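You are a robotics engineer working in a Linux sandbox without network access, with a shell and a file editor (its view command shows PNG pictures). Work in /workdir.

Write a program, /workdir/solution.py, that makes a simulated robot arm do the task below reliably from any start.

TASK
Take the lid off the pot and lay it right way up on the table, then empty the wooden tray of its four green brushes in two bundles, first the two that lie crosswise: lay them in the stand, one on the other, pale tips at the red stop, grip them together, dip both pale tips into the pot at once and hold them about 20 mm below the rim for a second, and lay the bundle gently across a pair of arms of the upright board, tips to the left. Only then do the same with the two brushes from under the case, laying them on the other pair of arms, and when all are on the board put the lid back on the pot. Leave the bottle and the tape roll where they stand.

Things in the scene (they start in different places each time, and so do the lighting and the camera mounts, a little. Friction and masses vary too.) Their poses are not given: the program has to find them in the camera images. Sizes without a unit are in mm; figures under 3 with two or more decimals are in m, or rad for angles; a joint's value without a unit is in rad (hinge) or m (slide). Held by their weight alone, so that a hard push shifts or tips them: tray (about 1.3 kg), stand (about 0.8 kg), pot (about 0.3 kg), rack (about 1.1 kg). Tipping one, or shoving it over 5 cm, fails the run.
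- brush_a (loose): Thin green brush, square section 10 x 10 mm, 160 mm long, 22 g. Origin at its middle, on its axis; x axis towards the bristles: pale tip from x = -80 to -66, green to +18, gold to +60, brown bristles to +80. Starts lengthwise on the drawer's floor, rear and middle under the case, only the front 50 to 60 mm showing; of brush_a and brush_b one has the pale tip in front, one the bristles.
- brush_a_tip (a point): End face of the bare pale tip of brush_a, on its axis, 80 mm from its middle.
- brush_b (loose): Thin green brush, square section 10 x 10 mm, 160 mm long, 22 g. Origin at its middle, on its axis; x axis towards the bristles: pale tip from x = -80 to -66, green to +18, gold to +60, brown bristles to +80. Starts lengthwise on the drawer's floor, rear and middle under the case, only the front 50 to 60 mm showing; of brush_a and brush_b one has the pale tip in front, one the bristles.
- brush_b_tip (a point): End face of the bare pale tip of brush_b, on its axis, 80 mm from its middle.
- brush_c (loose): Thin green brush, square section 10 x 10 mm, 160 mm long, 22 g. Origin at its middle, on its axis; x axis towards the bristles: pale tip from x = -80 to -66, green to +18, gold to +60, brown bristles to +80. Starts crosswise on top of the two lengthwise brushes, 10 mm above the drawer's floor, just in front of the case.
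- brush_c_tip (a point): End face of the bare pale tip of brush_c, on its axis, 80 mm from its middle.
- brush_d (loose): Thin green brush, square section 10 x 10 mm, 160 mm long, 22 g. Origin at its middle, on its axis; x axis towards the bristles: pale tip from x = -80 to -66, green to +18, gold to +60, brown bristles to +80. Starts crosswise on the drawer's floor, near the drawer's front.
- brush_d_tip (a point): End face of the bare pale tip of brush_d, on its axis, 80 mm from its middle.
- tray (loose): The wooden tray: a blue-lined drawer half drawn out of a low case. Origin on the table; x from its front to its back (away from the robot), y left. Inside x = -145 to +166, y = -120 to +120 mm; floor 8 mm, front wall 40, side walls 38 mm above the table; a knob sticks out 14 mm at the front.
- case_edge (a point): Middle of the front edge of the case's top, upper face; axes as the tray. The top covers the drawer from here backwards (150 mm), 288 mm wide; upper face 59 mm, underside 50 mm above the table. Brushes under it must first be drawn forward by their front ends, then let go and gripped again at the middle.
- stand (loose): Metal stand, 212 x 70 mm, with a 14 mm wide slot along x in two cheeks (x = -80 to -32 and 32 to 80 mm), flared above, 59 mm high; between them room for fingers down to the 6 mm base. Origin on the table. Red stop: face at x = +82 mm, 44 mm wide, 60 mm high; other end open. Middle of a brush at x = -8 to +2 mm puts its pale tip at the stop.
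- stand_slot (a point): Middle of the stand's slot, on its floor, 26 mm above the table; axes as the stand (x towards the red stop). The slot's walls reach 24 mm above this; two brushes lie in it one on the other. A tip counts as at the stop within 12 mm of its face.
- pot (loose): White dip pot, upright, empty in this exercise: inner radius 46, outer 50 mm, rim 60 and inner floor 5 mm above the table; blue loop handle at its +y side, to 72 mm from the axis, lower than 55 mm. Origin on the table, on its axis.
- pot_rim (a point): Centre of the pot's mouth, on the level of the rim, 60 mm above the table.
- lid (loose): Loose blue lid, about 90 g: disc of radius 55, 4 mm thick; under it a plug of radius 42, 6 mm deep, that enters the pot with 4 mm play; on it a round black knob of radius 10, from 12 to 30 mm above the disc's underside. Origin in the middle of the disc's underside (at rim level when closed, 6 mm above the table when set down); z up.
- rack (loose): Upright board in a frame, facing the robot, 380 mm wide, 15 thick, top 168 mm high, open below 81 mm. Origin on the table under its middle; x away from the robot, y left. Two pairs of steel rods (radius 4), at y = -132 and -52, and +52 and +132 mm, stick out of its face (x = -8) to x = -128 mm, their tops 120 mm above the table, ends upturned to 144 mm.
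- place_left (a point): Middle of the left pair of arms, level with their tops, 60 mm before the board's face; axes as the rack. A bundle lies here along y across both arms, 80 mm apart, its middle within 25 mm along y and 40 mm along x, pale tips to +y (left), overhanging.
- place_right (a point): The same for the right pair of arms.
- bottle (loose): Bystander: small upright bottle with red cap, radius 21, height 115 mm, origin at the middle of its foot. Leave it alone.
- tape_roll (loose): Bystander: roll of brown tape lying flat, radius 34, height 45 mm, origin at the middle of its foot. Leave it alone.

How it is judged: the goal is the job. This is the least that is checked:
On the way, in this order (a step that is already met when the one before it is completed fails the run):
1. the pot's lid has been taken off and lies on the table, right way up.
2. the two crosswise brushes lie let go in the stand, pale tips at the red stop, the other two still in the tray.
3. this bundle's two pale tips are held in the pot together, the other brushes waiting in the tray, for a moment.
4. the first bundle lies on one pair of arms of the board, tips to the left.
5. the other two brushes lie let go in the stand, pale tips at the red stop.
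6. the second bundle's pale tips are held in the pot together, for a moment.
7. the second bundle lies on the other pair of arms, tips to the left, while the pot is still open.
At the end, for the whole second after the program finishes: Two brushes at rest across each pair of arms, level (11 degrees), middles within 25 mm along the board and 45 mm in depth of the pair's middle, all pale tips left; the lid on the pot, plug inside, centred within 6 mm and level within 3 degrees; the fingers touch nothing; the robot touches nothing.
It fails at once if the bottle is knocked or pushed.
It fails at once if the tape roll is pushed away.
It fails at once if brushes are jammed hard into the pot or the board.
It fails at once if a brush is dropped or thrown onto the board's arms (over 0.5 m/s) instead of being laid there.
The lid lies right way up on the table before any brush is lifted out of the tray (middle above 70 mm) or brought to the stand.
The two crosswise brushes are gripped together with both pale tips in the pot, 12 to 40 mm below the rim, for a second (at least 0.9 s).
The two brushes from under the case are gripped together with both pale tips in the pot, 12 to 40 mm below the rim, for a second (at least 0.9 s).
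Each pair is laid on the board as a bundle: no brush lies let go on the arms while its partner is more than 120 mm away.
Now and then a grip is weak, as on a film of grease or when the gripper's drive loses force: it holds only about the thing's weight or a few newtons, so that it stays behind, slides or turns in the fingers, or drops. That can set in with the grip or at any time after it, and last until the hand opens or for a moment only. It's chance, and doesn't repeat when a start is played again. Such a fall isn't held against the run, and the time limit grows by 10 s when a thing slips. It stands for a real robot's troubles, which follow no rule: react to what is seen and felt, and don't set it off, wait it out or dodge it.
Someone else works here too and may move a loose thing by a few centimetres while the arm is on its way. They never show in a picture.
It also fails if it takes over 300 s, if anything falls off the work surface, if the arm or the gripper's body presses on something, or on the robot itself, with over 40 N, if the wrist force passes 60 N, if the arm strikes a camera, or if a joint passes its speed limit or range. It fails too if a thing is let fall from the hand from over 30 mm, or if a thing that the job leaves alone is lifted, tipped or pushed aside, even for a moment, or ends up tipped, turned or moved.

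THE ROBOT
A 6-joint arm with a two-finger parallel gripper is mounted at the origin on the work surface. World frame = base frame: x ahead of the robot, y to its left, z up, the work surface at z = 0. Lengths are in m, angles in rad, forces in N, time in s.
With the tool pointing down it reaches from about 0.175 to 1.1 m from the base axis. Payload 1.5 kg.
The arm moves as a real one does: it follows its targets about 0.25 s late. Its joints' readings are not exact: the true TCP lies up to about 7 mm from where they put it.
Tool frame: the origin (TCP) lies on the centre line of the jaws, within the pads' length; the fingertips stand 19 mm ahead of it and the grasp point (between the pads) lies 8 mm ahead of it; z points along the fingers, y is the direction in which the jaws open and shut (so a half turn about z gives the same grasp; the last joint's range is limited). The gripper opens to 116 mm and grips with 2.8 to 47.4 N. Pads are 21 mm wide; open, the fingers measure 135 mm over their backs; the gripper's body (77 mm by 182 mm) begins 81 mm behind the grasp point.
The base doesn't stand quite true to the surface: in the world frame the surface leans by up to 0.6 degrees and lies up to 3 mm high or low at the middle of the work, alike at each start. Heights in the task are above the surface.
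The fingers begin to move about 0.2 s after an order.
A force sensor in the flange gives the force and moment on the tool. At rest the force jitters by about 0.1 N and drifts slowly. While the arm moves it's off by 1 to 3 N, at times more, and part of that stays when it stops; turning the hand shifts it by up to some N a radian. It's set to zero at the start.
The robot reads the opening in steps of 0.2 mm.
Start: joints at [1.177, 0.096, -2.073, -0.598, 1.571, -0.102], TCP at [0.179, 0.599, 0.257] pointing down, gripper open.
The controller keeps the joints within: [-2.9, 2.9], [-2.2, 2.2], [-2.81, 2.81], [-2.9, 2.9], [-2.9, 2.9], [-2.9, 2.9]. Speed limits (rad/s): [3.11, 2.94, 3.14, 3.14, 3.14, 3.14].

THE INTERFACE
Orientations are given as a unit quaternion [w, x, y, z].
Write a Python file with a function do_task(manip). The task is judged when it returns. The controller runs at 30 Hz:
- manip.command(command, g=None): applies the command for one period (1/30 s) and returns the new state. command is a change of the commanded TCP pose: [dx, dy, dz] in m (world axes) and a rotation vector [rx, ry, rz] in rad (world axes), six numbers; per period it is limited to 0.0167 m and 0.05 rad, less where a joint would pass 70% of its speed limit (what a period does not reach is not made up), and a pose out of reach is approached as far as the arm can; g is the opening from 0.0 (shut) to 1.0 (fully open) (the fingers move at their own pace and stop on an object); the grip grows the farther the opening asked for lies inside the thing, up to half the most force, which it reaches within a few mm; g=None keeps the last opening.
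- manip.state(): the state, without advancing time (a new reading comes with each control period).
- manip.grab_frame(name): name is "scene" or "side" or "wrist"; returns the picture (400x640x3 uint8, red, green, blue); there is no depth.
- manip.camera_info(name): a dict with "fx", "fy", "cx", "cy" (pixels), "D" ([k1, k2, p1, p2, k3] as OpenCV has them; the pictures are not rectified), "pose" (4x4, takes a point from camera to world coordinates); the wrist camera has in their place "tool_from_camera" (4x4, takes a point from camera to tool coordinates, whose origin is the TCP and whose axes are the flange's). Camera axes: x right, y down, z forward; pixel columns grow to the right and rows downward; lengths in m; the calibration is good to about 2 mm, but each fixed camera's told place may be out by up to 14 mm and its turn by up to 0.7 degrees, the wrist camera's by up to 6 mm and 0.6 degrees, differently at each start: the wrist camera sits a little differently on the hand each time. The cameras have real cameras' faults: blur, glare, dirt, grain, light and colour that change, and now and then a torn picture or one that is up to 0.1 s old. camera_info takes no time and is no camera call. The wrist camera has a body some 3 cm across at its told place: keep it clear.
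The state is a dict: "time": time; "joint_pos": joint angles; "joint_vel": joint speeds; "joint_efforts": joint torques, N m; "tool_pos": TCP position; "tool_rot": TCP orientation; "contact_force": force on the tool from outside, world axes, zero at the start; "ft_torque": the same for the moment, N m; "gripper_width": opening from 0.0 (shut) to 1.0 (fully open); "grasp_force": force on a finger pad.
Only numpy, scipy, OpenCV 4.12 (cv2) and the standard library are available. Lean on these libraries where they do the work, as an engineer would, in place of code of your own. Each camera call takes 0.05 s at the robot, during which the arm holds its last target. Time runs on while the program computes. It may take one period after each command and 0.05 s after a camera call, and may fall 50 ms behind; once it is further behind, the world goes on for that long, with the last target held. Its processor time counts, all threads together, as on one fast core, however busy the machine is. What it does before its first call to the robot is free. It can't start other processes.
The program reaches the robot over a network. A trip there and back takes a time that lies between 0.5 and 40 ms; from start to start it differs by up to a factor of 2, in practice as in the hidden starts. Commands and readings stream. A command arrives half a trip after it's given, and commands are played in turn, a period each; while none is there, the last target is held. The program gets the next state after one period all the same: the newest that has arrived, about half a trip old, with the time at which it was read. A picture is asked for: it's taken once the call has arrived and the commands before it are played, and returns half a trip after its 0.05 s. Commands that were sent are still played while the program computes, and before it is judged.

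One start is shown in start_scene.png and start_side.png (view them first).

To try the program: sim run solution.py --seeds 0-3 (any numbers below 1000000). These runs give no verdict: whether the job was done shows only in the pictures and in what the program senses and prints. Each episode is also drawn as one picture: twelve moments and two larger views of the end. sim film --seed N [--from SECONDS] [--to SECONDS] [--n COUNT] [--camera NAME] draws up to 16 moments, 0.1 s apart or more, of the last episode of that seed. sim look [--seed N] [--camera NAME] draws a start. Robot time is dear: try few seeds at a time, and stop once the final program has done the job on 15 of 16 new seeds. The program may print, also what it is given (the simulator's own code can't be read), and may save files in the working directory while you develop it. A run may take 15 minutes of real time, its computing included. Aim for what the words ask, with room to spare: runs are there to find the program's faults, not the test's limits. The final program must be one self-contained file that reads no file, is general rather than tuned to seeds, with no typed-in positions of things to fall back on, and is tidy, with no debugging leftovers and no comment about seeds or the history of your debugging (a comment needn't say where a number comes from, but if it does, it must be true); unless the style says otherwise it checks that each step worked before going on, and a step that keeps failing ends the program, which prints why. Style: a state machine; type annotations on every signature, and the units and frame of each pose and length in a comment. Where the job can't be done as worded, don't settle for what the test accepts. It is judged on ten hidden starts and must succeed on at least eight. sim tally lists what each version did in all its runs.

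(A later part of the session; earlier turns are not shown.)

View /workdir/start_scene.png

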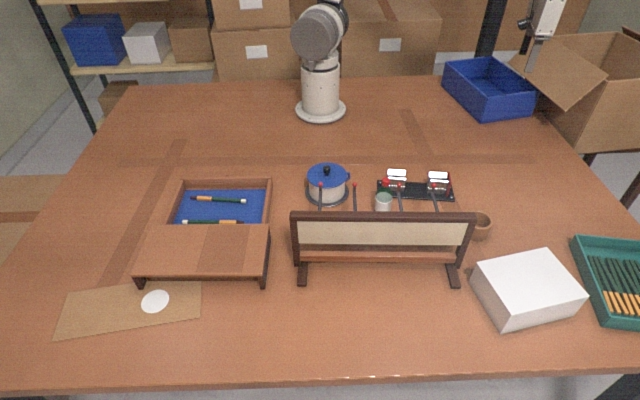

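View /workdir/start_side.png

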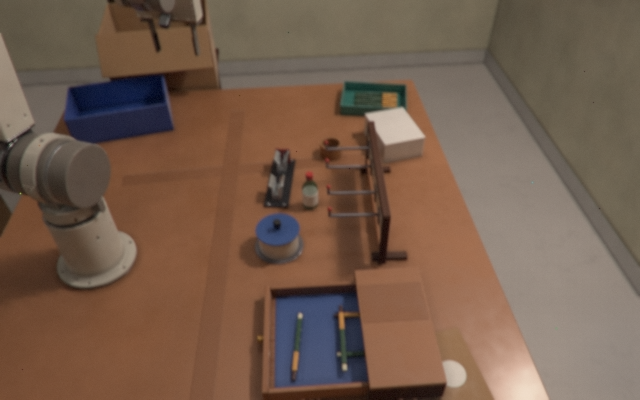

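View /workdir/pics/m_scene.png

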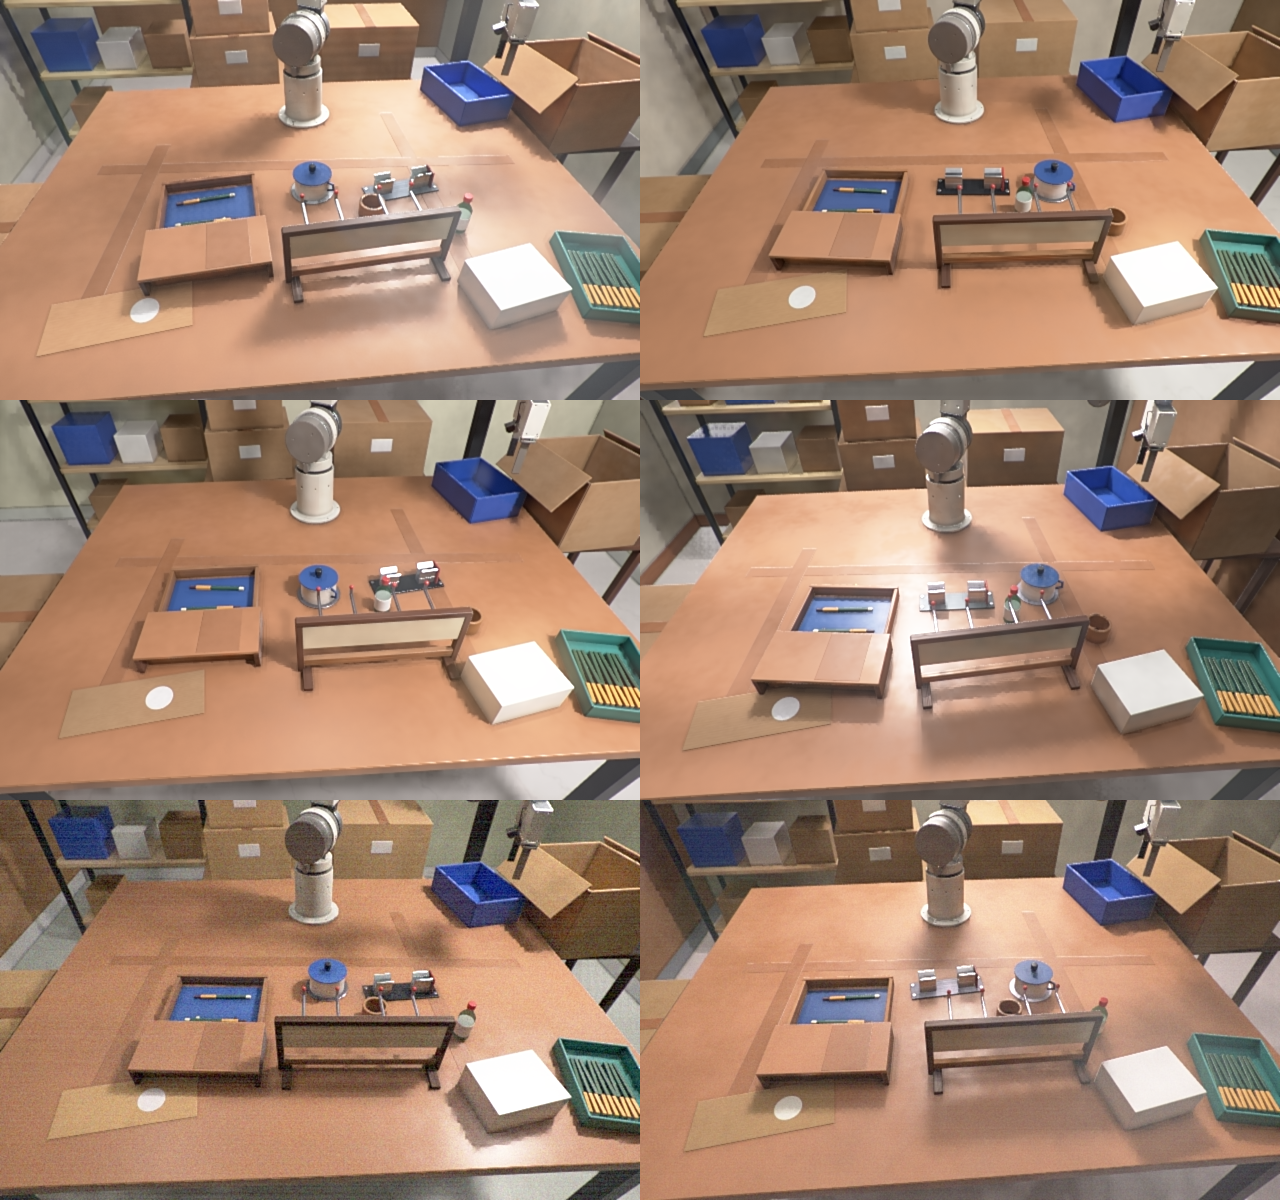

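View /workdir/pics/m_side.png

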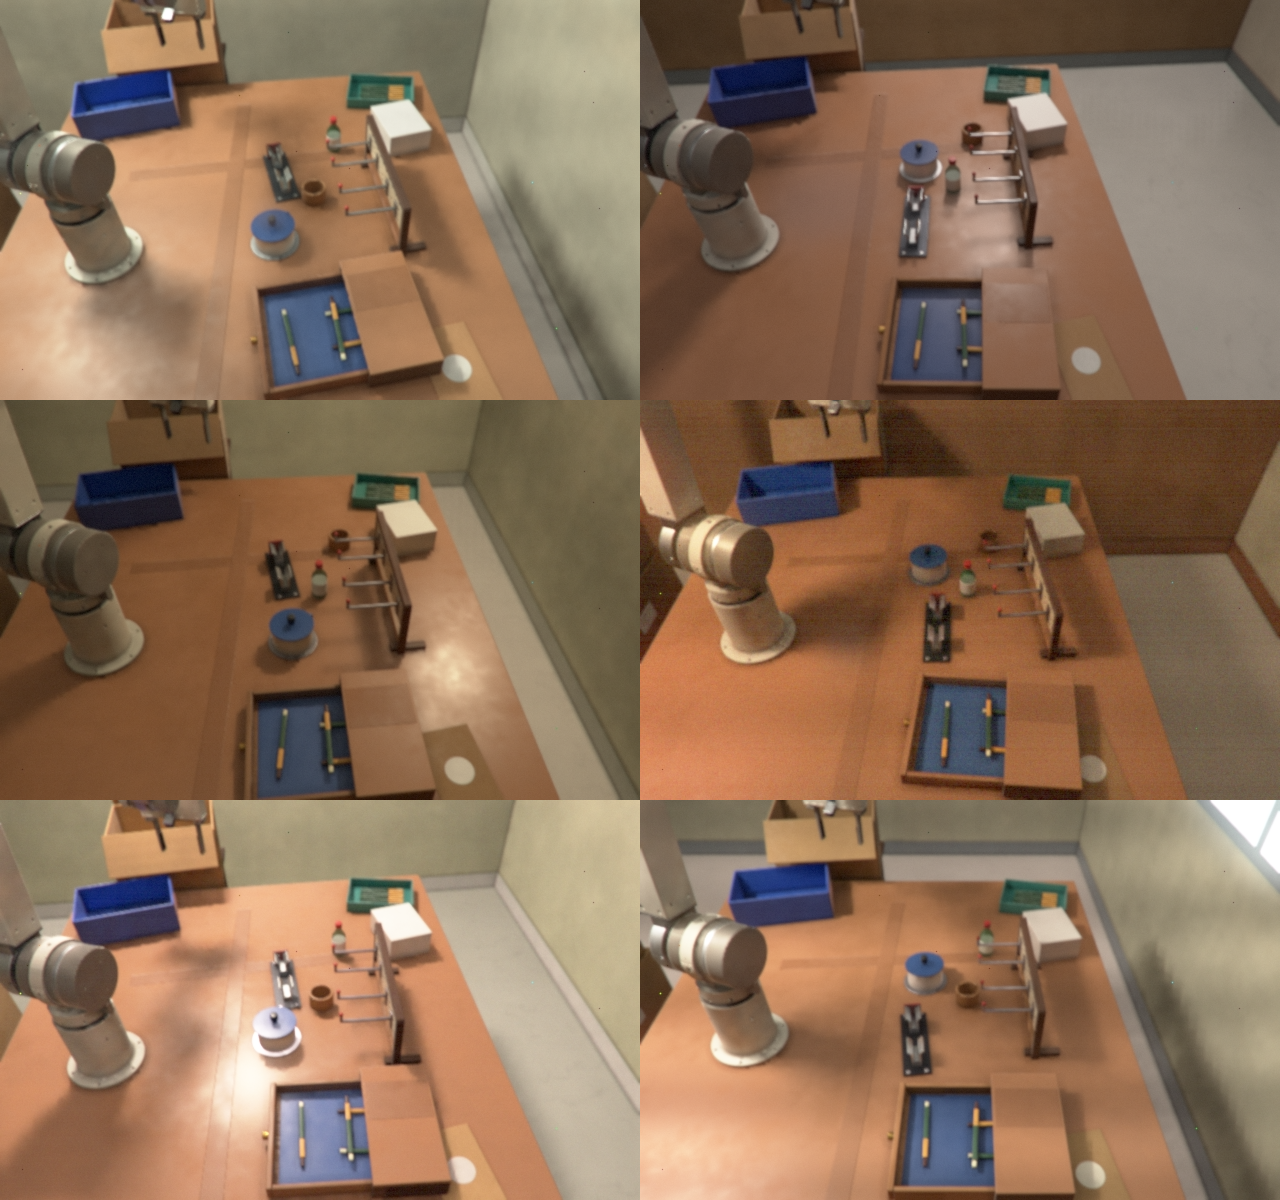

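```bash
cd /workdir && rm pics/look_*; python3 -c "
import pickle,cv2,numpy as np
info,frames,log=pickle.load(open('data/probe1.pkl','rb'))
ims=[f[1][:,:,::-1] for f in frames if f[0]=='wrist']
cv2.imwrite('pics/t.png',np.vstack([np.hstack(ims[:2]),np.hstack(ims[2:4])]))
np.set_printoptions(precision=4,suppress=True)
for p,s in log[50:85]: print(round(s['time'],3),p,s['tool_pos']-p,s['contact_force'].round(2))
"
```

View /workdir/pics/t.png

View /workdir/pics/film_1_1.png

```text
1.95 [0.35 0.35 0.35] [-0.0062  0.0117 -0.0018] [ 2.13  1.72 -0.12]
1.983 [0.35 0.35 0.35] [-0.0048  0.0093 -0.0011] [1.23 1.36 0.41]
2.017 [0.35 0.35 0.35] [-0.0036  0.0074 -0.0006] [1.26 1.54 0.06]
2.05 [0.35 0.35 0.35] [-0.0028  0.0059 -0.0002] [1.37 1.7  0.26]
2.083 [0.35 0.35 0.35] [-0.0021  0.0047 -0.    ] [ 1.66  1.85 -0.16]
2.117 [0.35 0.35 0.35] [-0.0017  0.0038  0.0001] [ 1.18  1.56 -0.26]
2.15 [0.35 0.35 0.35] [-0.0014  0.0032  0.0001] [ 1.14  1.87 -0.27]
2.183 [0.35 0.35 0.35] [-0.0011  0.0026  0.0001] [ 1.21  1.91 -0.54]
2.217 [0.35 0.35 0.35] [-0.0009  0.0022  0.0002] [ 1.3   1.38 -0.41]
2.25 [0.35 0.35 0.35] [-0.0008  0.0019  0.0002] [ 1.44  1.7  -0.22]
2.283 [0.35 0.35 0.35] [-0.0007  0.0017  0.0002] [ 1.55  1.89 -0.03]
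2.317 [0.35 0.35 0.35] [-0.0006  0.0015  0.0002] [ 1.4   2.06 -0.01]
2.35 [0.35 0.35 0.35] [-0.0005  0.0013  0.0002] [ 1.25  1.84 -0.17]
2.383 [0.35 0.35 0.35] [-0.0005  0.0012  0.0003] [ 1.36  1.86 -0.23]
2.417 [0.35 0.35 0.35] [-0.0004  0.0011  0.0003] [ 1.23  1.86 -0.09]
2.45 [0.35 0.35 0.35] [-0.0003  0.001   0.0003] [ 1.2   1.98 -0.11]
2.483 [0.35 0.35 0.35] [-0.0003  0.0009  0.0004] [ 1.1   2.18 -0.43]
2.517 [0.35 0.35 0.35] [-0.0002  0.0008  0.0004] [ 0.96  1.83 -0.14]
2.55 [0.35 0.35 0.35] [-0.0002  0.0007  0.0004] [ 1.06  1.96 -0.21]
2.583 [0.35 0.35 0.35] [-0.0002  0.0007  0.0005] [ 1.02  2.08 -0.08]
2.617 [0.35 0.35 0.35] [-0.0001  0.0006  0.0005] [ 1.2   1.97 -0.  ]
2.65 [0.35 0.35 0.35] [-0.0001  0.0006  0.0005] [ 1.04  2.14 -0.06]
2.775 [0.3502 0.3495 0.35  ] [-0.0002  0.0009  0.0005] [ 0.96  1.93 -0.2 ]
2.808 [0.3507 0.3482 0.35  ] [-0.0007  0.0022  0.0005] [ 1.11  2.03 -0.12]
2.842 [0.3516 0.346  0.35  ] [-0.0016  0.0044  0.0006] [ 1.05  2.16 -0.24]
2.875 [0.3528 0.343  0.35  ] [-0.0028  0.0074  0.0006] [ 1.04  2.2  -0.32]
2.908 [0.3543 0.3393 0.35  ] [-0.0042  0.011   0.0006] [ 0.86  1.94 -0.3 ]
2.942 [0.3561 0.3348 0.35  ] [-0.0058  0.0152  0.0007] [ 0.51  2.09 -0.17]
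2.975 [0.3581 0.3297 0.35  ] [-0.0075  0.0199  0.0009] [ 0.37  2.18 -0.48]
3.008 [0.3604 0.324  0.35  ] [-0.0092  0.0248  0.0013] [0.62 2.35 0.05]
3.042 [0.3629 0.3177 0.35  ] [-0.0111  0.0298  0.0015] [ 1.01  2.03 -0.2 ]
3.075 [0.3656 0.3109 0.35  ] [-0.0129  0.0348  0.0017] [0.85 2.14 0.01]
3.108 [0.3685 0.3037 0.35  ] [-0.0148  0.0395  0.0016] [ 1.21  1.96 -0.23]
3.142 [0.3716 0.296  0.35  ] [-0.0167  0.0441  0.0015] [1.1  2.45 0.14]
3.175 [0.3748 0.2879 0.35  ] [-0.0185  0.0484  0.0014] [1.26 1.98 0.01]
```

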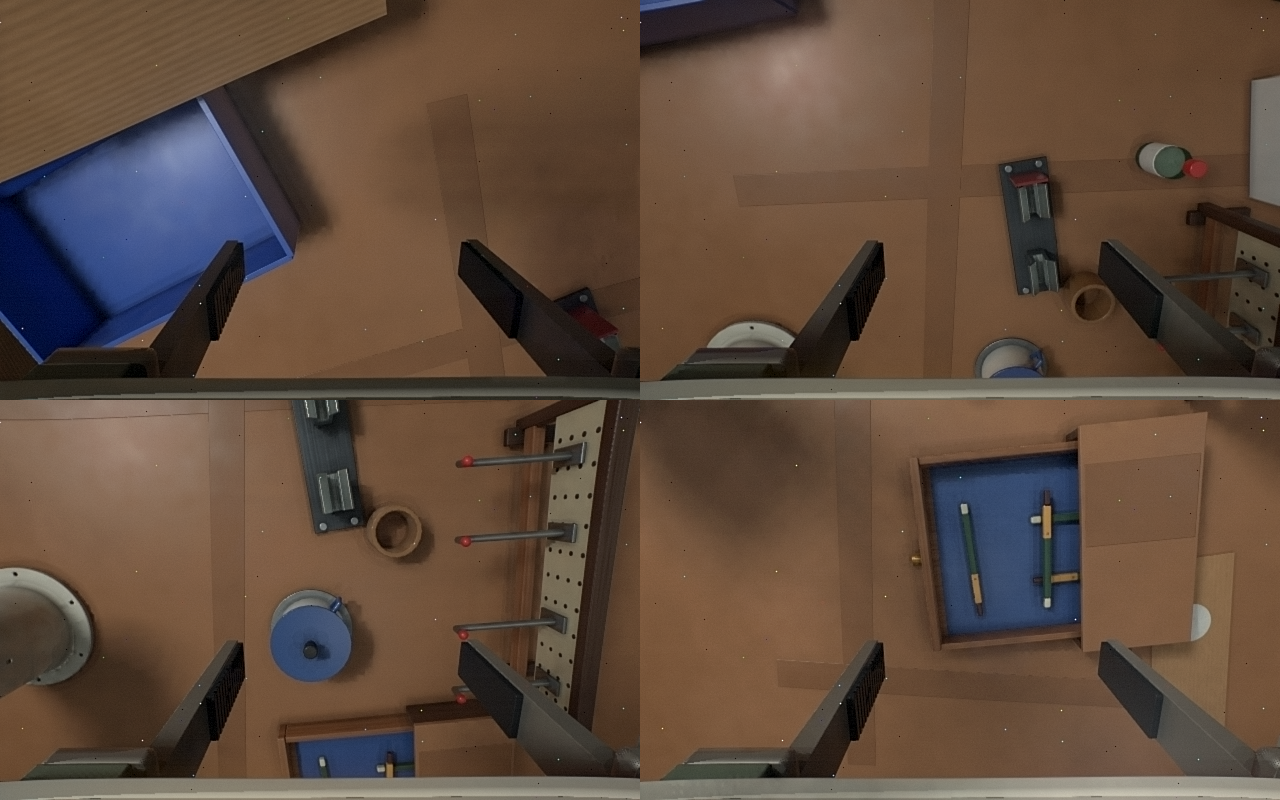

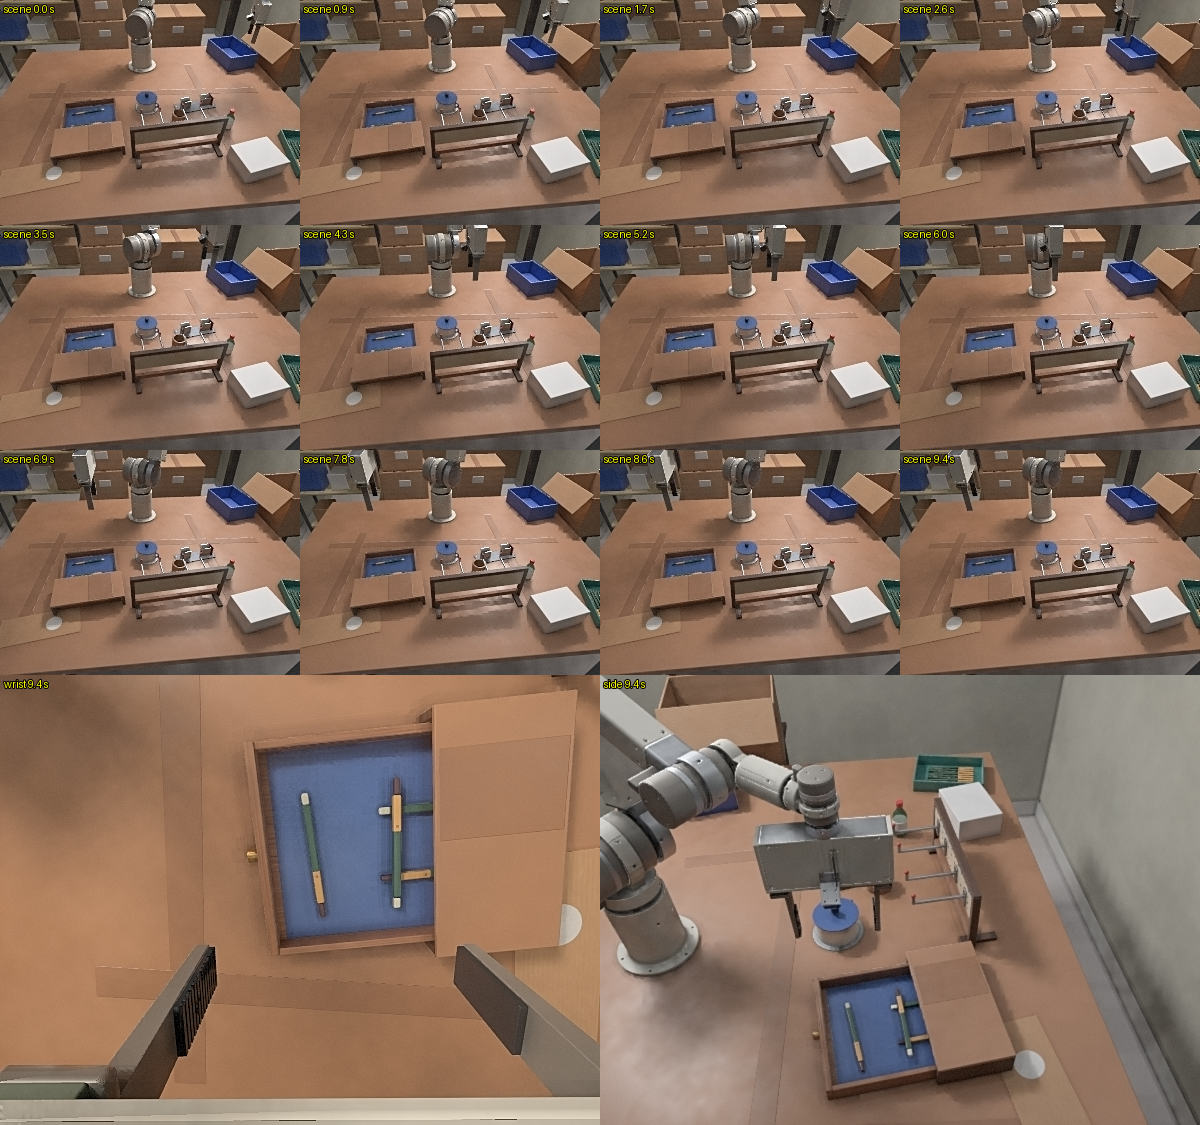

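```bash
cd /workdir && cat > dev/lib.py <<'EOF'
import numpy as np, cv2, pickle
from scipy.spatial.transform import Rotation as Rot
np.set_printoptions(precision=4,suppress=True,linewidth=160)
def R_of(q): return Rot.from_quat([q[1],q[2],q[3],q[0]]).as_matrix()
def KD(i): return np.array([[i['fx'],0,i['cx']],[0,i['fy'],i['cy']],[0,0,1]]),np.array(i['D'])
def pose(i,s):
    if 'pose' in i: return np.array(i['pose'])
    T=np.eye(4);T[:3,:3]=R_of(s['tool_rot']);T[:3,3]=s['tool_pos'];return T@i['tool_from_camera']
def back(i,T,uv,z):
    K,D=KD(i); n=cv2.undistortPoints(np.array(uv,float).reshape(-1,1,2),K,D).reshape(-1,2)
    d=np.c_[n,np.ones(len(n))]@T[:3,:3].T
    return T[:3,3]+d*((z-T[2,3])/d[:,2])[:,None]
def grid(ims,c=2):
    ims=list(ims)
    while len(ims)%c: ims.append(np.zeros_like(ims[0]))
    return np.vstack([np.hstack(ims[i:i+c]) for i in range(0,len(ims),c)])
EOF
python3 -c "
import sys;sys.path.insert(0,'dev')
from lib import *
info,frames,log=pickle.load(open('data/probe1.pkl','rb'))
w=[f for f in frames if f[0]=='wrist'];i=info['wrist']
T=[pose(i,f[2]) for f in w]
print('lid',back(i,T[2],[312,243],.064))
print('balls',back(i,T[2],[[467,61],[465,141],[463,235],[461,299]],.144))
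print('tape',back(i,T[2],[395,132],.045))
print('stand',back(i,T[1],[[359,163],[406,155],[378,294]],.006))
print('cap',back(i,T[1],[556,168],.115))
print('case',back(i,T[3],[[438,26],[442,251],[566,12]],.059))
print('front',back(i,T[3],[[279,64],[301,244]],.04))
print('brush',back(i,T[3],[[324,104],[340,216],[391,119],[393,181]],.018))
"
```

```text
lid [[ 0.4182 -0.0004  0.064 ]]
balls [[ 0.5709  0.2195  0.144 ]
 [ 0.5766  0.1427  0.144 ]
 [ 0.5851  0.041   0.144 ]
 [ 0.5915 -0.0375  0.144 ]]
tape [[0.5248 0.1435 0.045 ]]
stand [[0.3842 0.3468 0.006 ]
 [0.4504 0.3583 0.006 ]
 [0.4203 0.1401 0.006 ]]
cap [[0.5957 0.3598 0.115 ]]
case [[ 0.5669 -0.133   0.059 ]
 [ 0.5958 -0.4145  0.059 ]
 [ 0.7135 -0.1183  0.059 ]]
front [[ 0.3785 -0.1737  0.04  ]
 [ 0.4028 -0.4116  0.04  ]]
brush [[ 0.4347 -0.2221  0.018 ]
 [ 0.4582 -0.3775  0.018 ]
 [ 0.5248 -0.2413  0.018 ]
 [ 0.5318 -0.3263  0.018 ]]
```

```bash
cd /workdir && cat > dev/probe2.py <<'EOF'
import numpy as np, cv2, pickle, time, os
from scipy.spatial.transform import Rotation as Rot
def R_of(q): return Rot.from_quat([q[1],q[2],q[3],q[0]]).as_matrix()
def do_task(manip):
    np.set_printoptions(precision=4,suppress=True)
    s=manip.state()
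    info={n:manip.camera_info(n) for n in ('scene','side','wrist')}
    frames=[]; log=[]
    def snap(n):
        im=manip.grab_frame(n); frames.append((n,im,manip.state()))
    p=np.array(s['tool_pos']); R=R_of(s['tool_rot'])
    def go(pt,Rt,g=None,v=0.35):
        nonlocal p,R
        rv=Rot.from_matrix(Rt@R.T).as_rotvec(); d=np.array(pt)-p
        T=max(np.linalg.norm(d)/v,np.linalg.norm(rv)/1.3,0.3)*1.5; n=int(T*30)+1
        u=np.linspace(0,1,n+1); u=3*u**2-2*u**3
        for du in np.diff(u):
            st=manip.command(np.r_[d*du,rv*du],g); p=p+d*du; log.append((p.copy(),st))
        R=Rt
        for i in range(20):
            st=manip.command(np.zeros(6)); log.append((p.copy(),st))
        print(round(st['time'],2),p,np.array(st['tool_pos'])-p,np.array(st['joint_pos']),np.array(st['contact_force']),st['gripper_width'])
    def down(yaw): return Rot.from_euler('z',np.radians(yaw)).as_matrix()@np.diag([1.,-1,-1])
    go([0.3,0.25,0.25],down(90)); snap('wrist')
    go([0.415,0.235,0.15],down(100),0.35); snap('wrist')
    go([0.415,0.235,0.09],down(100),0.35); snap('wrist');snap('side');snap('scene')
    go([0.418,0.0,0.16],down(90),1.0); snap('wrist')
    go([0.48,-0.3,0.17],down(90),0.6); snap('wrist')
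    go([0.50,-0.28,0.15],down(0),0.6); snap('wrist');snap('side')
    go([0.28,-0.05,0.15],down(0),0.0); snap('wrist')
    go([0.28,-0.05,0.04],down(0),0.0); snap('wrist');snap('side');snap('scene')
    f0=manip.state()['contact_force'][2]
    for i in range(150):
        st=manip.command([0,0,-0.0005,0,0,0]); p[2]-=0.0005; log.append((p.copy(),st))
        if i>25: print(round(p[2],4),st['tool_pos'],st['contact_force'])
        if st['contact_force'][2]-f0>6: break
    for i in range(15):
        st=manip.command([0,0,0,0,0,0]); print(round(p[2],4),st['tool_pos'],st['contact_force'])
    snap('wrist')
    go([0.28,-0.05,0.04],down(0),1.0); snap('wrist');snap('side');snap('scene')
    go([0.5,0.13,0.25],down(100),1.0); snap('wrist')
    pickle.dump((info,frames,log),open('/workdir/data/probe2.pkl','wb'))
EOF
time sim run dev/probe2.py --seeds 1; python3 -c "
import sys;sys.path.insert(0,'dev')
from lib import *
info,frames,log=pickle.load(open('data/probe2.pkl','rb'))
w=[f[1][:,:,::-1] for f in frames if f[0]=='wrist']
cv2.imwrite('pics/t.png',grid(w[:6]));cv2.imwrite('pics/t2.png',grid(w[6:]))
print([(round(s['time'],2),round(s['gripper_width'],3)) for p,s in log[75:130]])
"
```

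View /workdir/pics/t.png

View /workdir/pics/t2.png

```text
seed 1: stopped at 18.82 s: the force at the wrist passed 60 N (18.82 s)
  peaks (forces smoothed over 0.04 s; joint_speed as a share of its limit): {'wrist_N': 62.7, 'joint_speed': 0.52}
  printed:
    2.25 [0.3  0.25 0.25] [0.     0.0011 0.0008] [ 0.5322 -0.4786 -2.5427 -0.4946  1.5719 -1.0394] [ 1.4179  1.7197 -0.0436] 1.0006033442509914
    3.68 [0.415 0.235 0.15 ] [-0.001   0.0005  0.0016] [ 0.3818 -0.0097 -2.4781 -0.8982  1.5725 -1.3633] [ 1.9103  2.5053 -0.2683] 0.35045681779003623
    4.92 [0.415 0.235 0.09 ] [0.0009 0.0007 0.0021] [ 0.3807  0.1681 -2.4991 -1.0989  1.5725 -1.3645] [2.1954 2.528  0.2661] 0.35045681779003623
    6.92 [0.418 0.    0.16 ] [-0.0014  0.0016 -0.0009] [-0.151  -0.1751 -2.5952 -0.8463  1.5725 -1.7234] [1.513  2.0863 0.0079] 1.0006033442509914
    9.03 [ 0.48 -0.3   0.17] [0.0002 0.0014 0.001 ] [-0.6702  0.1242 -2.272  -0.8248  1.5725 -2.2419] [ 1.2853  1.7761 -0.0293] 0.5993794173418376
    11.62 [ 0.5  -0.28  0.15] [-0.0001  0.0003  0.0007] [-0.6222  0.1797 -2.2672 -0.8765  1.5716 -0.6232] [-7.6726 -0.2247 -0.1608] 0.5993794173418376
    13.84 [ 0.28 -0.05  0.15] [ 0.0147 -0.003   0.0107] [-0.3923 -0.6221 -2.8112 -0.6061  1.5696 -0.3916] [-7.1583 -0.0022 -0.4752] 0.003275297362523703
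    15.1 [ 0.28 -0.05  0.04] [ 0.0417 -0.0075  0.0243] [-0.3708  0.0032 -2.8123 -1.211   1.5666 -0.3708] [-7.6328 -0.4576  0.4934] 0.003275297362523703
    0.0265 [ 0.3213 -0.0573  0.0535] [-7.4015  0.2856  0.4463]
    0.026 [ 0.3213 -0.0573  0.053 ] [-7.4868  0.303   0.4352]
    0.0255 [ 0.3213 -0.0573  0.0525] [-7.4531 -0.0494  0.431 ]
    0.025 [ 0.3213 -0.0573  0.052 ] [-7.4525 -0.1613  0.8054]
    0.0245 [ 0.3212 -0.0573  0.0515] [-7.5332 -0.1217  0.5673]
    0.024 [ 0.3212 -0.0573  0.051 ] [-7.4529  0.0356  0.4499]
    0.0235 [ 0.3212 -0.0573  0.0504] [-7.6489  0.0024  0.2097]
    0.023 [ 0.3212 -0.0573  0.0499] [-7.6779 -0.2629  0.2244]
    0.0225 [ 0.3211 -0.0572  0.0494] [-7.7405 -0.0087  0.5734]
    0.022 [ 0.3211 -0.0572  0.0489] [-7.2632  0.2035  0.3762]
    0.0215 [ 0.321  -0.0572  0.0484] [-7.4059  0.0422  0.4532]
    0.021 [ 0.321  -0.0572  0.0479] [-7.0582  0.1045  0.572 ]
    0.0205 [ 0.3209 -0.0572  0.0474] [-7.6989  0.0303  0.4551]
    0.02 [ 0.3209 -0.0572  0.0468] [-7.5308  0.1312  0.3366]
    0.0195 [ 0.3208 -0.0571  0.0463] [-7.3393  0.3538  0.7315]
    0.019 [ 0.3208 -0.0571  0.0458] [-7.2961 -0.1431  0.3752]
    0.0185 [ 0.3207 -0.0571  0.0453] [-7.5876  0.1972  0.4858]
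    0.018 [ 0.3207 -0.0571  0.0448] [-7.3172  0.0292  0.1803]
    0.0175 [ 0.3206 -0.0571  0.0442] [-7.5135  0.044   0.2633]
    0.017 [ 0.3205 -0.057   0.0437] [-7.2773 -0.1311  0.1455]
    0.0165 [ 0.3205 -0.057   0.0432] [-7.3577  0.0396  0.7767]
    0.016 [ 0.3204 -0.057   0.0427] [-7.5225 -0.117   0.4071]
    0.0155 [ 0.3204 -0.0569  0.0422] [-7.4844 -0.1047  0.5109]
    0.015 [ 0.3203 -0.0569  0.0416] [-7.5567 -0.2636  0.3655]
    0.0145 [ 0.3202 -0.0569  0.0411] [-7.389  -0.2183  0.151 ]
    0.014 [ 0.3201 -0.0569  0.0406] [-7.4842  0.0298  0.5617]
    0.0135 [ 0.3201 -0.0568  0.0401] [-7.4704  0.1566  0.3482]
    0.013 [ 0.32   -0.0568  0.0395] [-7.2577  0.4315  0.2846]
    0.0125 [ 0.3199 -0.0568  0.039 ] [-7.5909  0.6131  0.3217]
    0.012 [ 0.3198 -0.0567  0.0385] [-7.2364  0.2131  0.0932]
    0.0115 [ 0.3197 -0.0567  0.0379] [-7.6065  0.1007  0.6993]
    0.011 [ 0.3196 -0.0567  0.0374] [-7.1534  0.0824  0.079 ]
    0.0105 [ 0.3195 -0.0566  0.0369] [-7.392  -0.2005 -0.3682]
    0.01 [ 0.3194 -0.0566  0.0364] [-7.3307 -0.1243 -0.0801]
    0.0095 [ 0.3193 -0.0566  0.0358] [-7.4826 -0.0801  0.0016]
    0.009 [ 0.3193 -0.0566  0.0353] [-7.3821  0.0274  0.3905]
    0.0085 [ 0.3195 -0.0566  0.0349] [-7.3293  0.2314  0.4315]
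    0.008 [ 0.3199 -0.0568  0.0345] [-7.29    0.0336 -0.0966]
    0.0075 [ 0.3202 -0.0569  0.0341] [-7.4252  0.337   0.4511]
    0.007 [ 0.3206 -0.057   0.0338] [-7.6016  0.1547  0.277 ]
    0.0065 [ 0.3208 -0.0571  0.0334] [-7.8246  0.2871  0.4717]
    0.006 [ 0.321  -0.0572  0.0329] [-7.5519  0.1808  0.1432]
    0.0055 [ 0.3211 -0.0573  0.0325] [-7.7882  0.0536  0.3534]
    0.005 [ 0.3212 -0.0573  0.032 ] [-7.4287  0.455   0.0303]
    0.0045 [ 0.3213 -0.0573  0.0315] [-7.4718  0.7756  0.2446]
    0.004 [ 0.3213 -0.0573  0.031 ] [-7.5994  0.3332  0.4246]
    0.0035 [ 0.3213 -0.0573  0.0305] [-7.4431  0.3101  0.6266]
    0.003 [ 0.3213 -0.0573  0.03  ] [-7.3679  0.6223  0.5258]
    0.0025 [ 0.3213 -0.0573  0.0295] [-7.3032  0.0777  0.5396]
    0.002 [ 0.3213 -0.0573  0.029 ] [-7.2214  0.2871  0.4746]
    0.0015 [ 0.3214 -0.0573  0.0285] [-7.2465  0.2873  0.5803]
    0.001 [ 0.3214 -0.0574  0.0281] [-7.5647  0.1652  0.5254]
    0.0005 [ 0.3214 -0.0574  0.0276] [-7.5734  0.2711  0.3463]
    -0.0 [ 0.3214 -0.0574  0.0271] [-7.5244  0.3288  0.2826]
    -0.0005 [ 0.3214 -0.0574  0.0266] [-7.2721  0.4662  0.7933]
    -0.001 [ 0.3214 -0.0574  0.0261] [-7.1833  0.2514  0.4616]
    -0.0015 [ 0.3214 -0.0574  0.0256] [-7.2698 -0.1799  0.3011]
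    -0.002 [ 0.3215 -0.0574  0.0251] [-7.3313 -0.19    0.5619]
    -0.0025 [ 0.3215 -0.0574  0.0246] [-7.4367  0.0276  0.3161]
    -0.003 [ 0.3215 -0.0574  0.0241] [-7.2564  0.0324  0.8205]
    -0.0035 [ 0.3215 -0.0574  0.0236] [-7.0042 -0.0931  0.5   ]
    -0.004 [ 0.3215 -0.0574  0.0231] [-7.1887 -0.2511  0.3542]
    -0.0045 [ 0.3215 -0.0574  0.0226] [-7.1126  0.1081  0.6497]
    -0.005 [ 0.3215 -0.0574  0.0221] [-7.3014 -0.2055  0.8226]
    -0.0055 [ 0.3215 -0.0574  0.0216] [-7.1947 -0.3262  0.5754]
    -0.006 [ 0.3215 -0.0574  0.0211] [-7.5997  0.1926  0.8638]
    -0.0065 [ 0.3215 -0.0574  0.0206] [-7.5968 -0.1225  0.7555]
    -0.007 [ 0.3215 -0.0574  0.0201] [-7.7295 -0.0493  0.4995]
    -0.0075 [ 0.3215 -0.0574  0.0196] [-7.6102  0.0668  0.6993]
    -0.008 [ 0.3215 -0.0574  0.0191] [-7.5046  0.1106  0.2719]
    -0.0085 [ 0.3215 -0.0574  0.0186] [-7.2959  0.2351  0.2601]
    -0.009 [ 0.3215 -0.0574  0.0181] [-7.1797 -0.1311  0.6443]
    -0.0095 [ 0.3215 -0.0574  0.0176] [-7.1933 -0.2814  0.2362]
    -0.01 [ 0.3215 -0.0574  0.0171] [-7.2952 -0.4507  0.3742]
    -0.0105 [ 0.3215 -0.0574  0.0166] [-7.4537 -0.0711  0.4736]
    -0.011 [ 0.3215 -0.0574  0.0163] [-22.4615   5.5578  32.4456]
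seed 1 drawn, picture: /workdir/pics/film_2_1.png
1 run

real	0m25.342s
user	0m0.039s
sys	0m0.005s
Traceback (most recent call last):
  File "<string>", line 4, in <module>
    info,frames,log=pickle.load(open('data/probe2.pkl','rb'))
                                ~~~~^^^^^^^^^^^^^^^^^^^^^^^^
FileNotFoundError: [Errno 2] No such file or directory: 'data/probe2.pkl'
```

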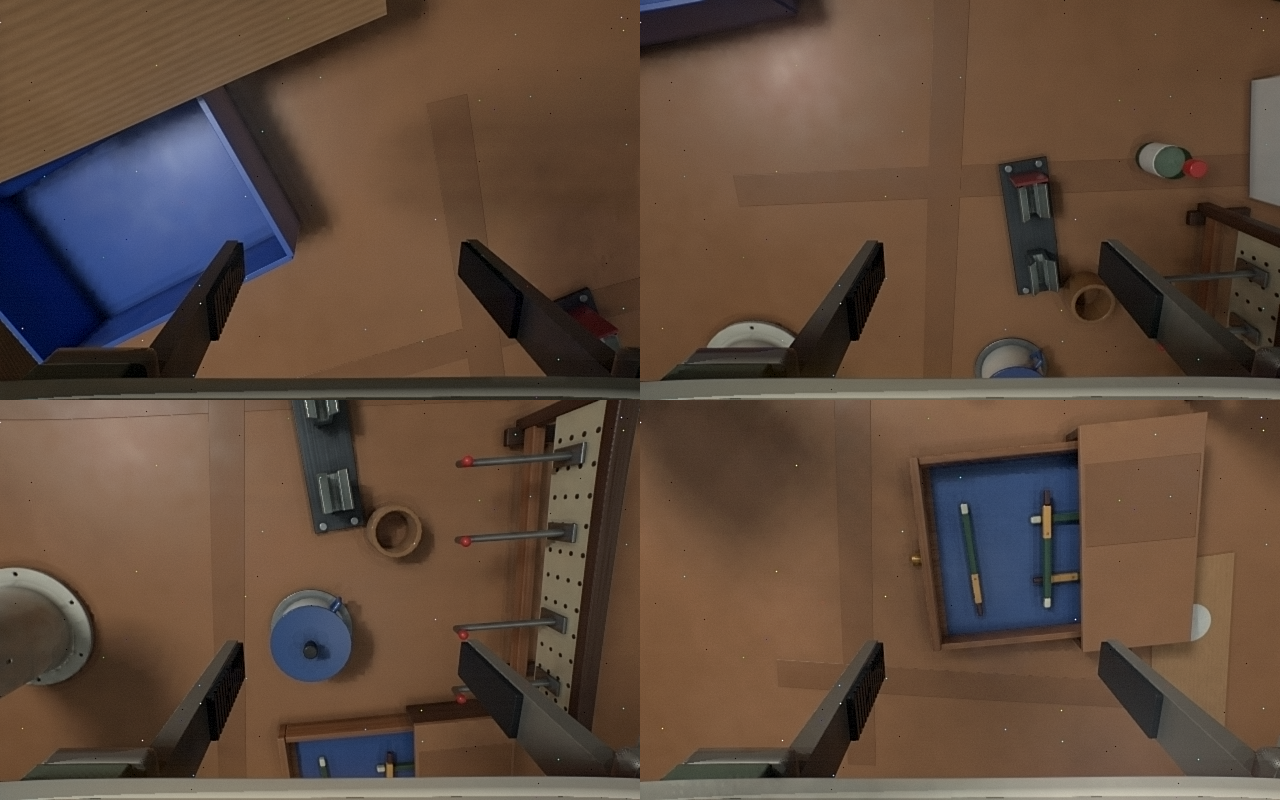

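```text
The path /workdir/pics/t2.png does not exist. Please provide a valid path.
```

```bash
cd /workdir && python3 - <<'EOF'
s=open('dev/probe2.py').read()
s=s.replace("frames.append((n,im,manip.state()))","frames.append((n,im,manip.state())); pickle.dump((info,frames,log),open('/workdir/data/probe2.pkl','wb'))")
s=s.replace("0.28,-0.05","0.33,0.15").replace("0.04],down(0),0.0","0.023],down(0),0.0")
s=s.replace("-0.0005,0,0,0]); p[2]-=0.0005","-0.0001,0,0,0]); p[2]-=0.0001").replace("if i>25:","if i>40 and (i%4==0 or st['contact_force'][2]-f0>1.5):").replace("-f0>6","-f0>3")
s=s.replace("""    for i in range(15):
        st=manip.command([0,0,0,0,0,0]); print""","""    for i in range(12):
        dz=0.002*(i==0); p[2]+=dz
        st=manip.command([0,0,dz,0,0,0]); print""")
open('dev/probe2.py','w').write(s)
EOF
time sim run dev/probe2.py --seeds 1; python3 -c "
import sys;sys.path.insert(0,'dev')
from lib import *
info,frames,log=pickle.load(open('data/probe2.pkl','rb'))
w=[f[1][:,:,::-1] for f in frames if f[0]=='wrist']
cv2.imwrite('pics/t.png',grid(w[:6]));cv2.imwrite('pics/t2.png',grid(w[6:]))
print([(round(s['time'],2),round(s['gripper_width'],3)) for p,s in log[64:110]])
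"
```

View /workdir/pics/t.png

View /workdir/pics/t2.png

```text
seed 1: ran (25.35 s)
  peaks (forces smoothed over 0.04 s; joint_speed as a share of its limit): {'wrist_N': 25.62, 'joint_speed': 0.47}
  printed:
    2.25 [0.3  0.25 0.25] [0.     0.0011 0.0008] [ 0.5322 -0.4786 -2.5427 -0.4946  1.5719 -1.0394] [ 1.4179  1.7197 -0.0436] 1.0006033442509914
    3.68 [0.415 0.235 0.15 ] [-0.001   0.0005  0.0016] [ 0.3818 -0.0097 -2.4781 -0.8982  1.5725 -1.3633] [ 1.9103  2.5053 -0.2683] 0.35045681779003623
    4.92 [0.415 0.235 0.09 ] [0.0009 0.0007 0.0021] [ 0.3807  0.1681 -2.4991 -1.0989  1.5725 -1.3645] [2.1954 2.528  0.2661] 0.35045681779003623
    6.92 [0.418 0.    0.16 ] [-0.0014  0.0016 -0.0009] [-0.151  -0.1751 -2.5952 -0.8463  1.5725 -1.7234] [1.513  2.0863 0.0079] 1.0006033442509914
    9.03 [ 0.48 -0.3   0.17] [0.0002 0.0014 0.001 ] [-0.6702  0.1242 -2.272  -0.8248  1.5725 -2.2419] [ 1.2853  1.7761 -0.0293] 0.5993794173418376
    11.62 [ 0.5  -0.28  0.15] [-0.0001  0.0003  0.0007] [-0.6222  0.1797 -2.2672 -0.8765  1.5716 -0.6232] [-7.6726 -0.2247 -0.1608] 0.5993794173418376
    14.47 [0.33 0.15 0.15] [ 0.0004 -0.0002  0.0011] [ 0.2489 -0.3135 -2.7129 -0.8317  1.5702  0.25  ] [-7.6124  0.0606 -0.2108] 0.003275297362523703
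    15.8 [0.33  0.15  0.023] [0.0001 0.0005 0.0019] [ 0.2509  0.3022 -2.7431 -1.4763  1.5702  0.2508] [-7.7416  0.0667 -0.1666] 0.003275297362523703
    0.0185 [0.3301 0.1505 0.0201] [-7.8382  0.0821  0.1437]
    0.0181 [0.3301 0.1505 0.0197] [-7.7141  0.187  -0.0104]
    0.0177 [0.3301 0.1505 0.0193] [-7.6998  0.4712  0.2394]
    0.0173 [0.3301 0.1505 0.0189] [-7.7606  0.1999  0.3817]
    0.0169 [0.3301 0.1505 0.0185] [-7.556   0.3413  0.3201]
    0.0165 [0.3301 0.1505 0.0181] [-7.5927  0.1696  0.5247]
    0.0161 [0.3302 0.1505 0.0177] [-7.5829 -0.1015  0.6724]
    0.0157 [0.3301 0.1505 0.0173] [-7.8711 -0.0919  0.4017]
    0.0153 [0.3301 0.1505 0.0169] [-7.4612 -0.0901  0.5037]
    0.0149 [0.3301 0.1505 0.0165] [-7.6621 -0.1073  0.2271]
    0.0145 [0.3301 0.1505 0.0161] [-7.441  -0.2914  0.1664]
    0.0141 [0.3301 0.1505 0.0157] [-7.5297 -0.3925  0.1871]
    0.0137 [0.3301 0.1505 0.0153] [-7.6867 -0.2903  0.477 ]
    0.0133 [0.3301 0.1505 0.0149] [-7.1734 -0.4216  0.3591]
    0.0132 [0.3302 0.1505 0.0149] [-8.9577 -0.4488  3.4715]
    0.0152 [0.3302 0.1505 0.0148] [-12.8089  -1.6672   9.8077]
    0.0152 [0.3302 0.1505 0.0148] [-16.6512  -2.4595  16.4181]
    0.0152 [0.3302 0.1505 0.0148] [-20.1511  -3.3019  21.5692]
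    0.0152 [0.3302 0.1505 0.0148] [-20.5268  -3.3921  21.4527]
    0.0152 [0.3302 0.1505 0.0148] [-20.5514  -3.6684  21.8256]
    0.0152 [0.3302 0.1505 0.0148] [-20.7629  -3.9232  21.9059]
    0.0152 [0.3302 0.1505 0.0148] [-20.5609  -3.5733  21.8727]
    0.0152 [0.3302 0.1505 0.0148] [-20.7857  -3.6758  21.9538]
    0.0152 [0.3302 0.1505 0.0148] [-20.656   -3.9755  22.0116]
    0.0152 [0.3302 0.1505 0.0148] [-20.8457  -3.5726  21.9835]
    0.0152 [0.3302 0.1505 0.0148] [-20.7464  -3.6892  21.9223]
    0.0152 [0.3302 0.1505 0.0148] [-20.8328  -3.8267  22.0284]
    20.97 [0.33 0.15 0.04] [0.0002 0.0005 0.0004] [ 0.2509  0.2176 -2.7482 -1.3961  1.5702  0.2508] [-7.2286 -0.0571  0.022 ] 0.959662127219445
    23.94 [0.5  0.13 0.25] [-0.0004  0.0004  0.0009] [ 0.1307 -0.1297 -2.3102 -0.6104  1.5722 -1.6137] [ 2.3309  2.4798 -0.3034] 1.0006033442509914
seed 1 drawn, picture: /workdir/pics/film_3_1.png
1 run
[(2.15, 1.001), (2.18, 1.001), (2.22, 1.001), (2.25, 1.001), (2.38, 1.001), (2.42, 1.001), (2.45, 1.001), (2.48, 1.001), (2.52, 1.001), (2.55, 1.001), (2.58, 1.001), (2.62, 0.992), (2.65, 0.969), (2.68, 0.938), (2.72, 0.904), (2.75, 0.868), (2.78, 0.832), (2.82, 0.794), (2.85, 0.757), (2.88, 0.719), (2.92, 0.683), (2.95, 0.645), (2.98, 0.608), (3.02, 0.57), (3.05, 0.532), (3.08, 0.495), (3.12, 0.457), (3.15, 0.419), (3.18, 0.385), (3.22, 0.367), (3.25, 0.359), (3.28, 0.354), (3.32, 0.352), (3.35, 0.35), (3.38, 0.35), (3.42, 0.35), (3.45, 0.35), (3.48, 0.35), (3.52, 0.35), (3.55, 0.35), (3.58, 0.35), (3.62, 0.35), (3.65, 0.35), (3.68, 0.35), (3.82, 0.35), (3.85, 0.35)]

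real	0m32.674s
user	0m0.043s
sys	0m0.005s
```

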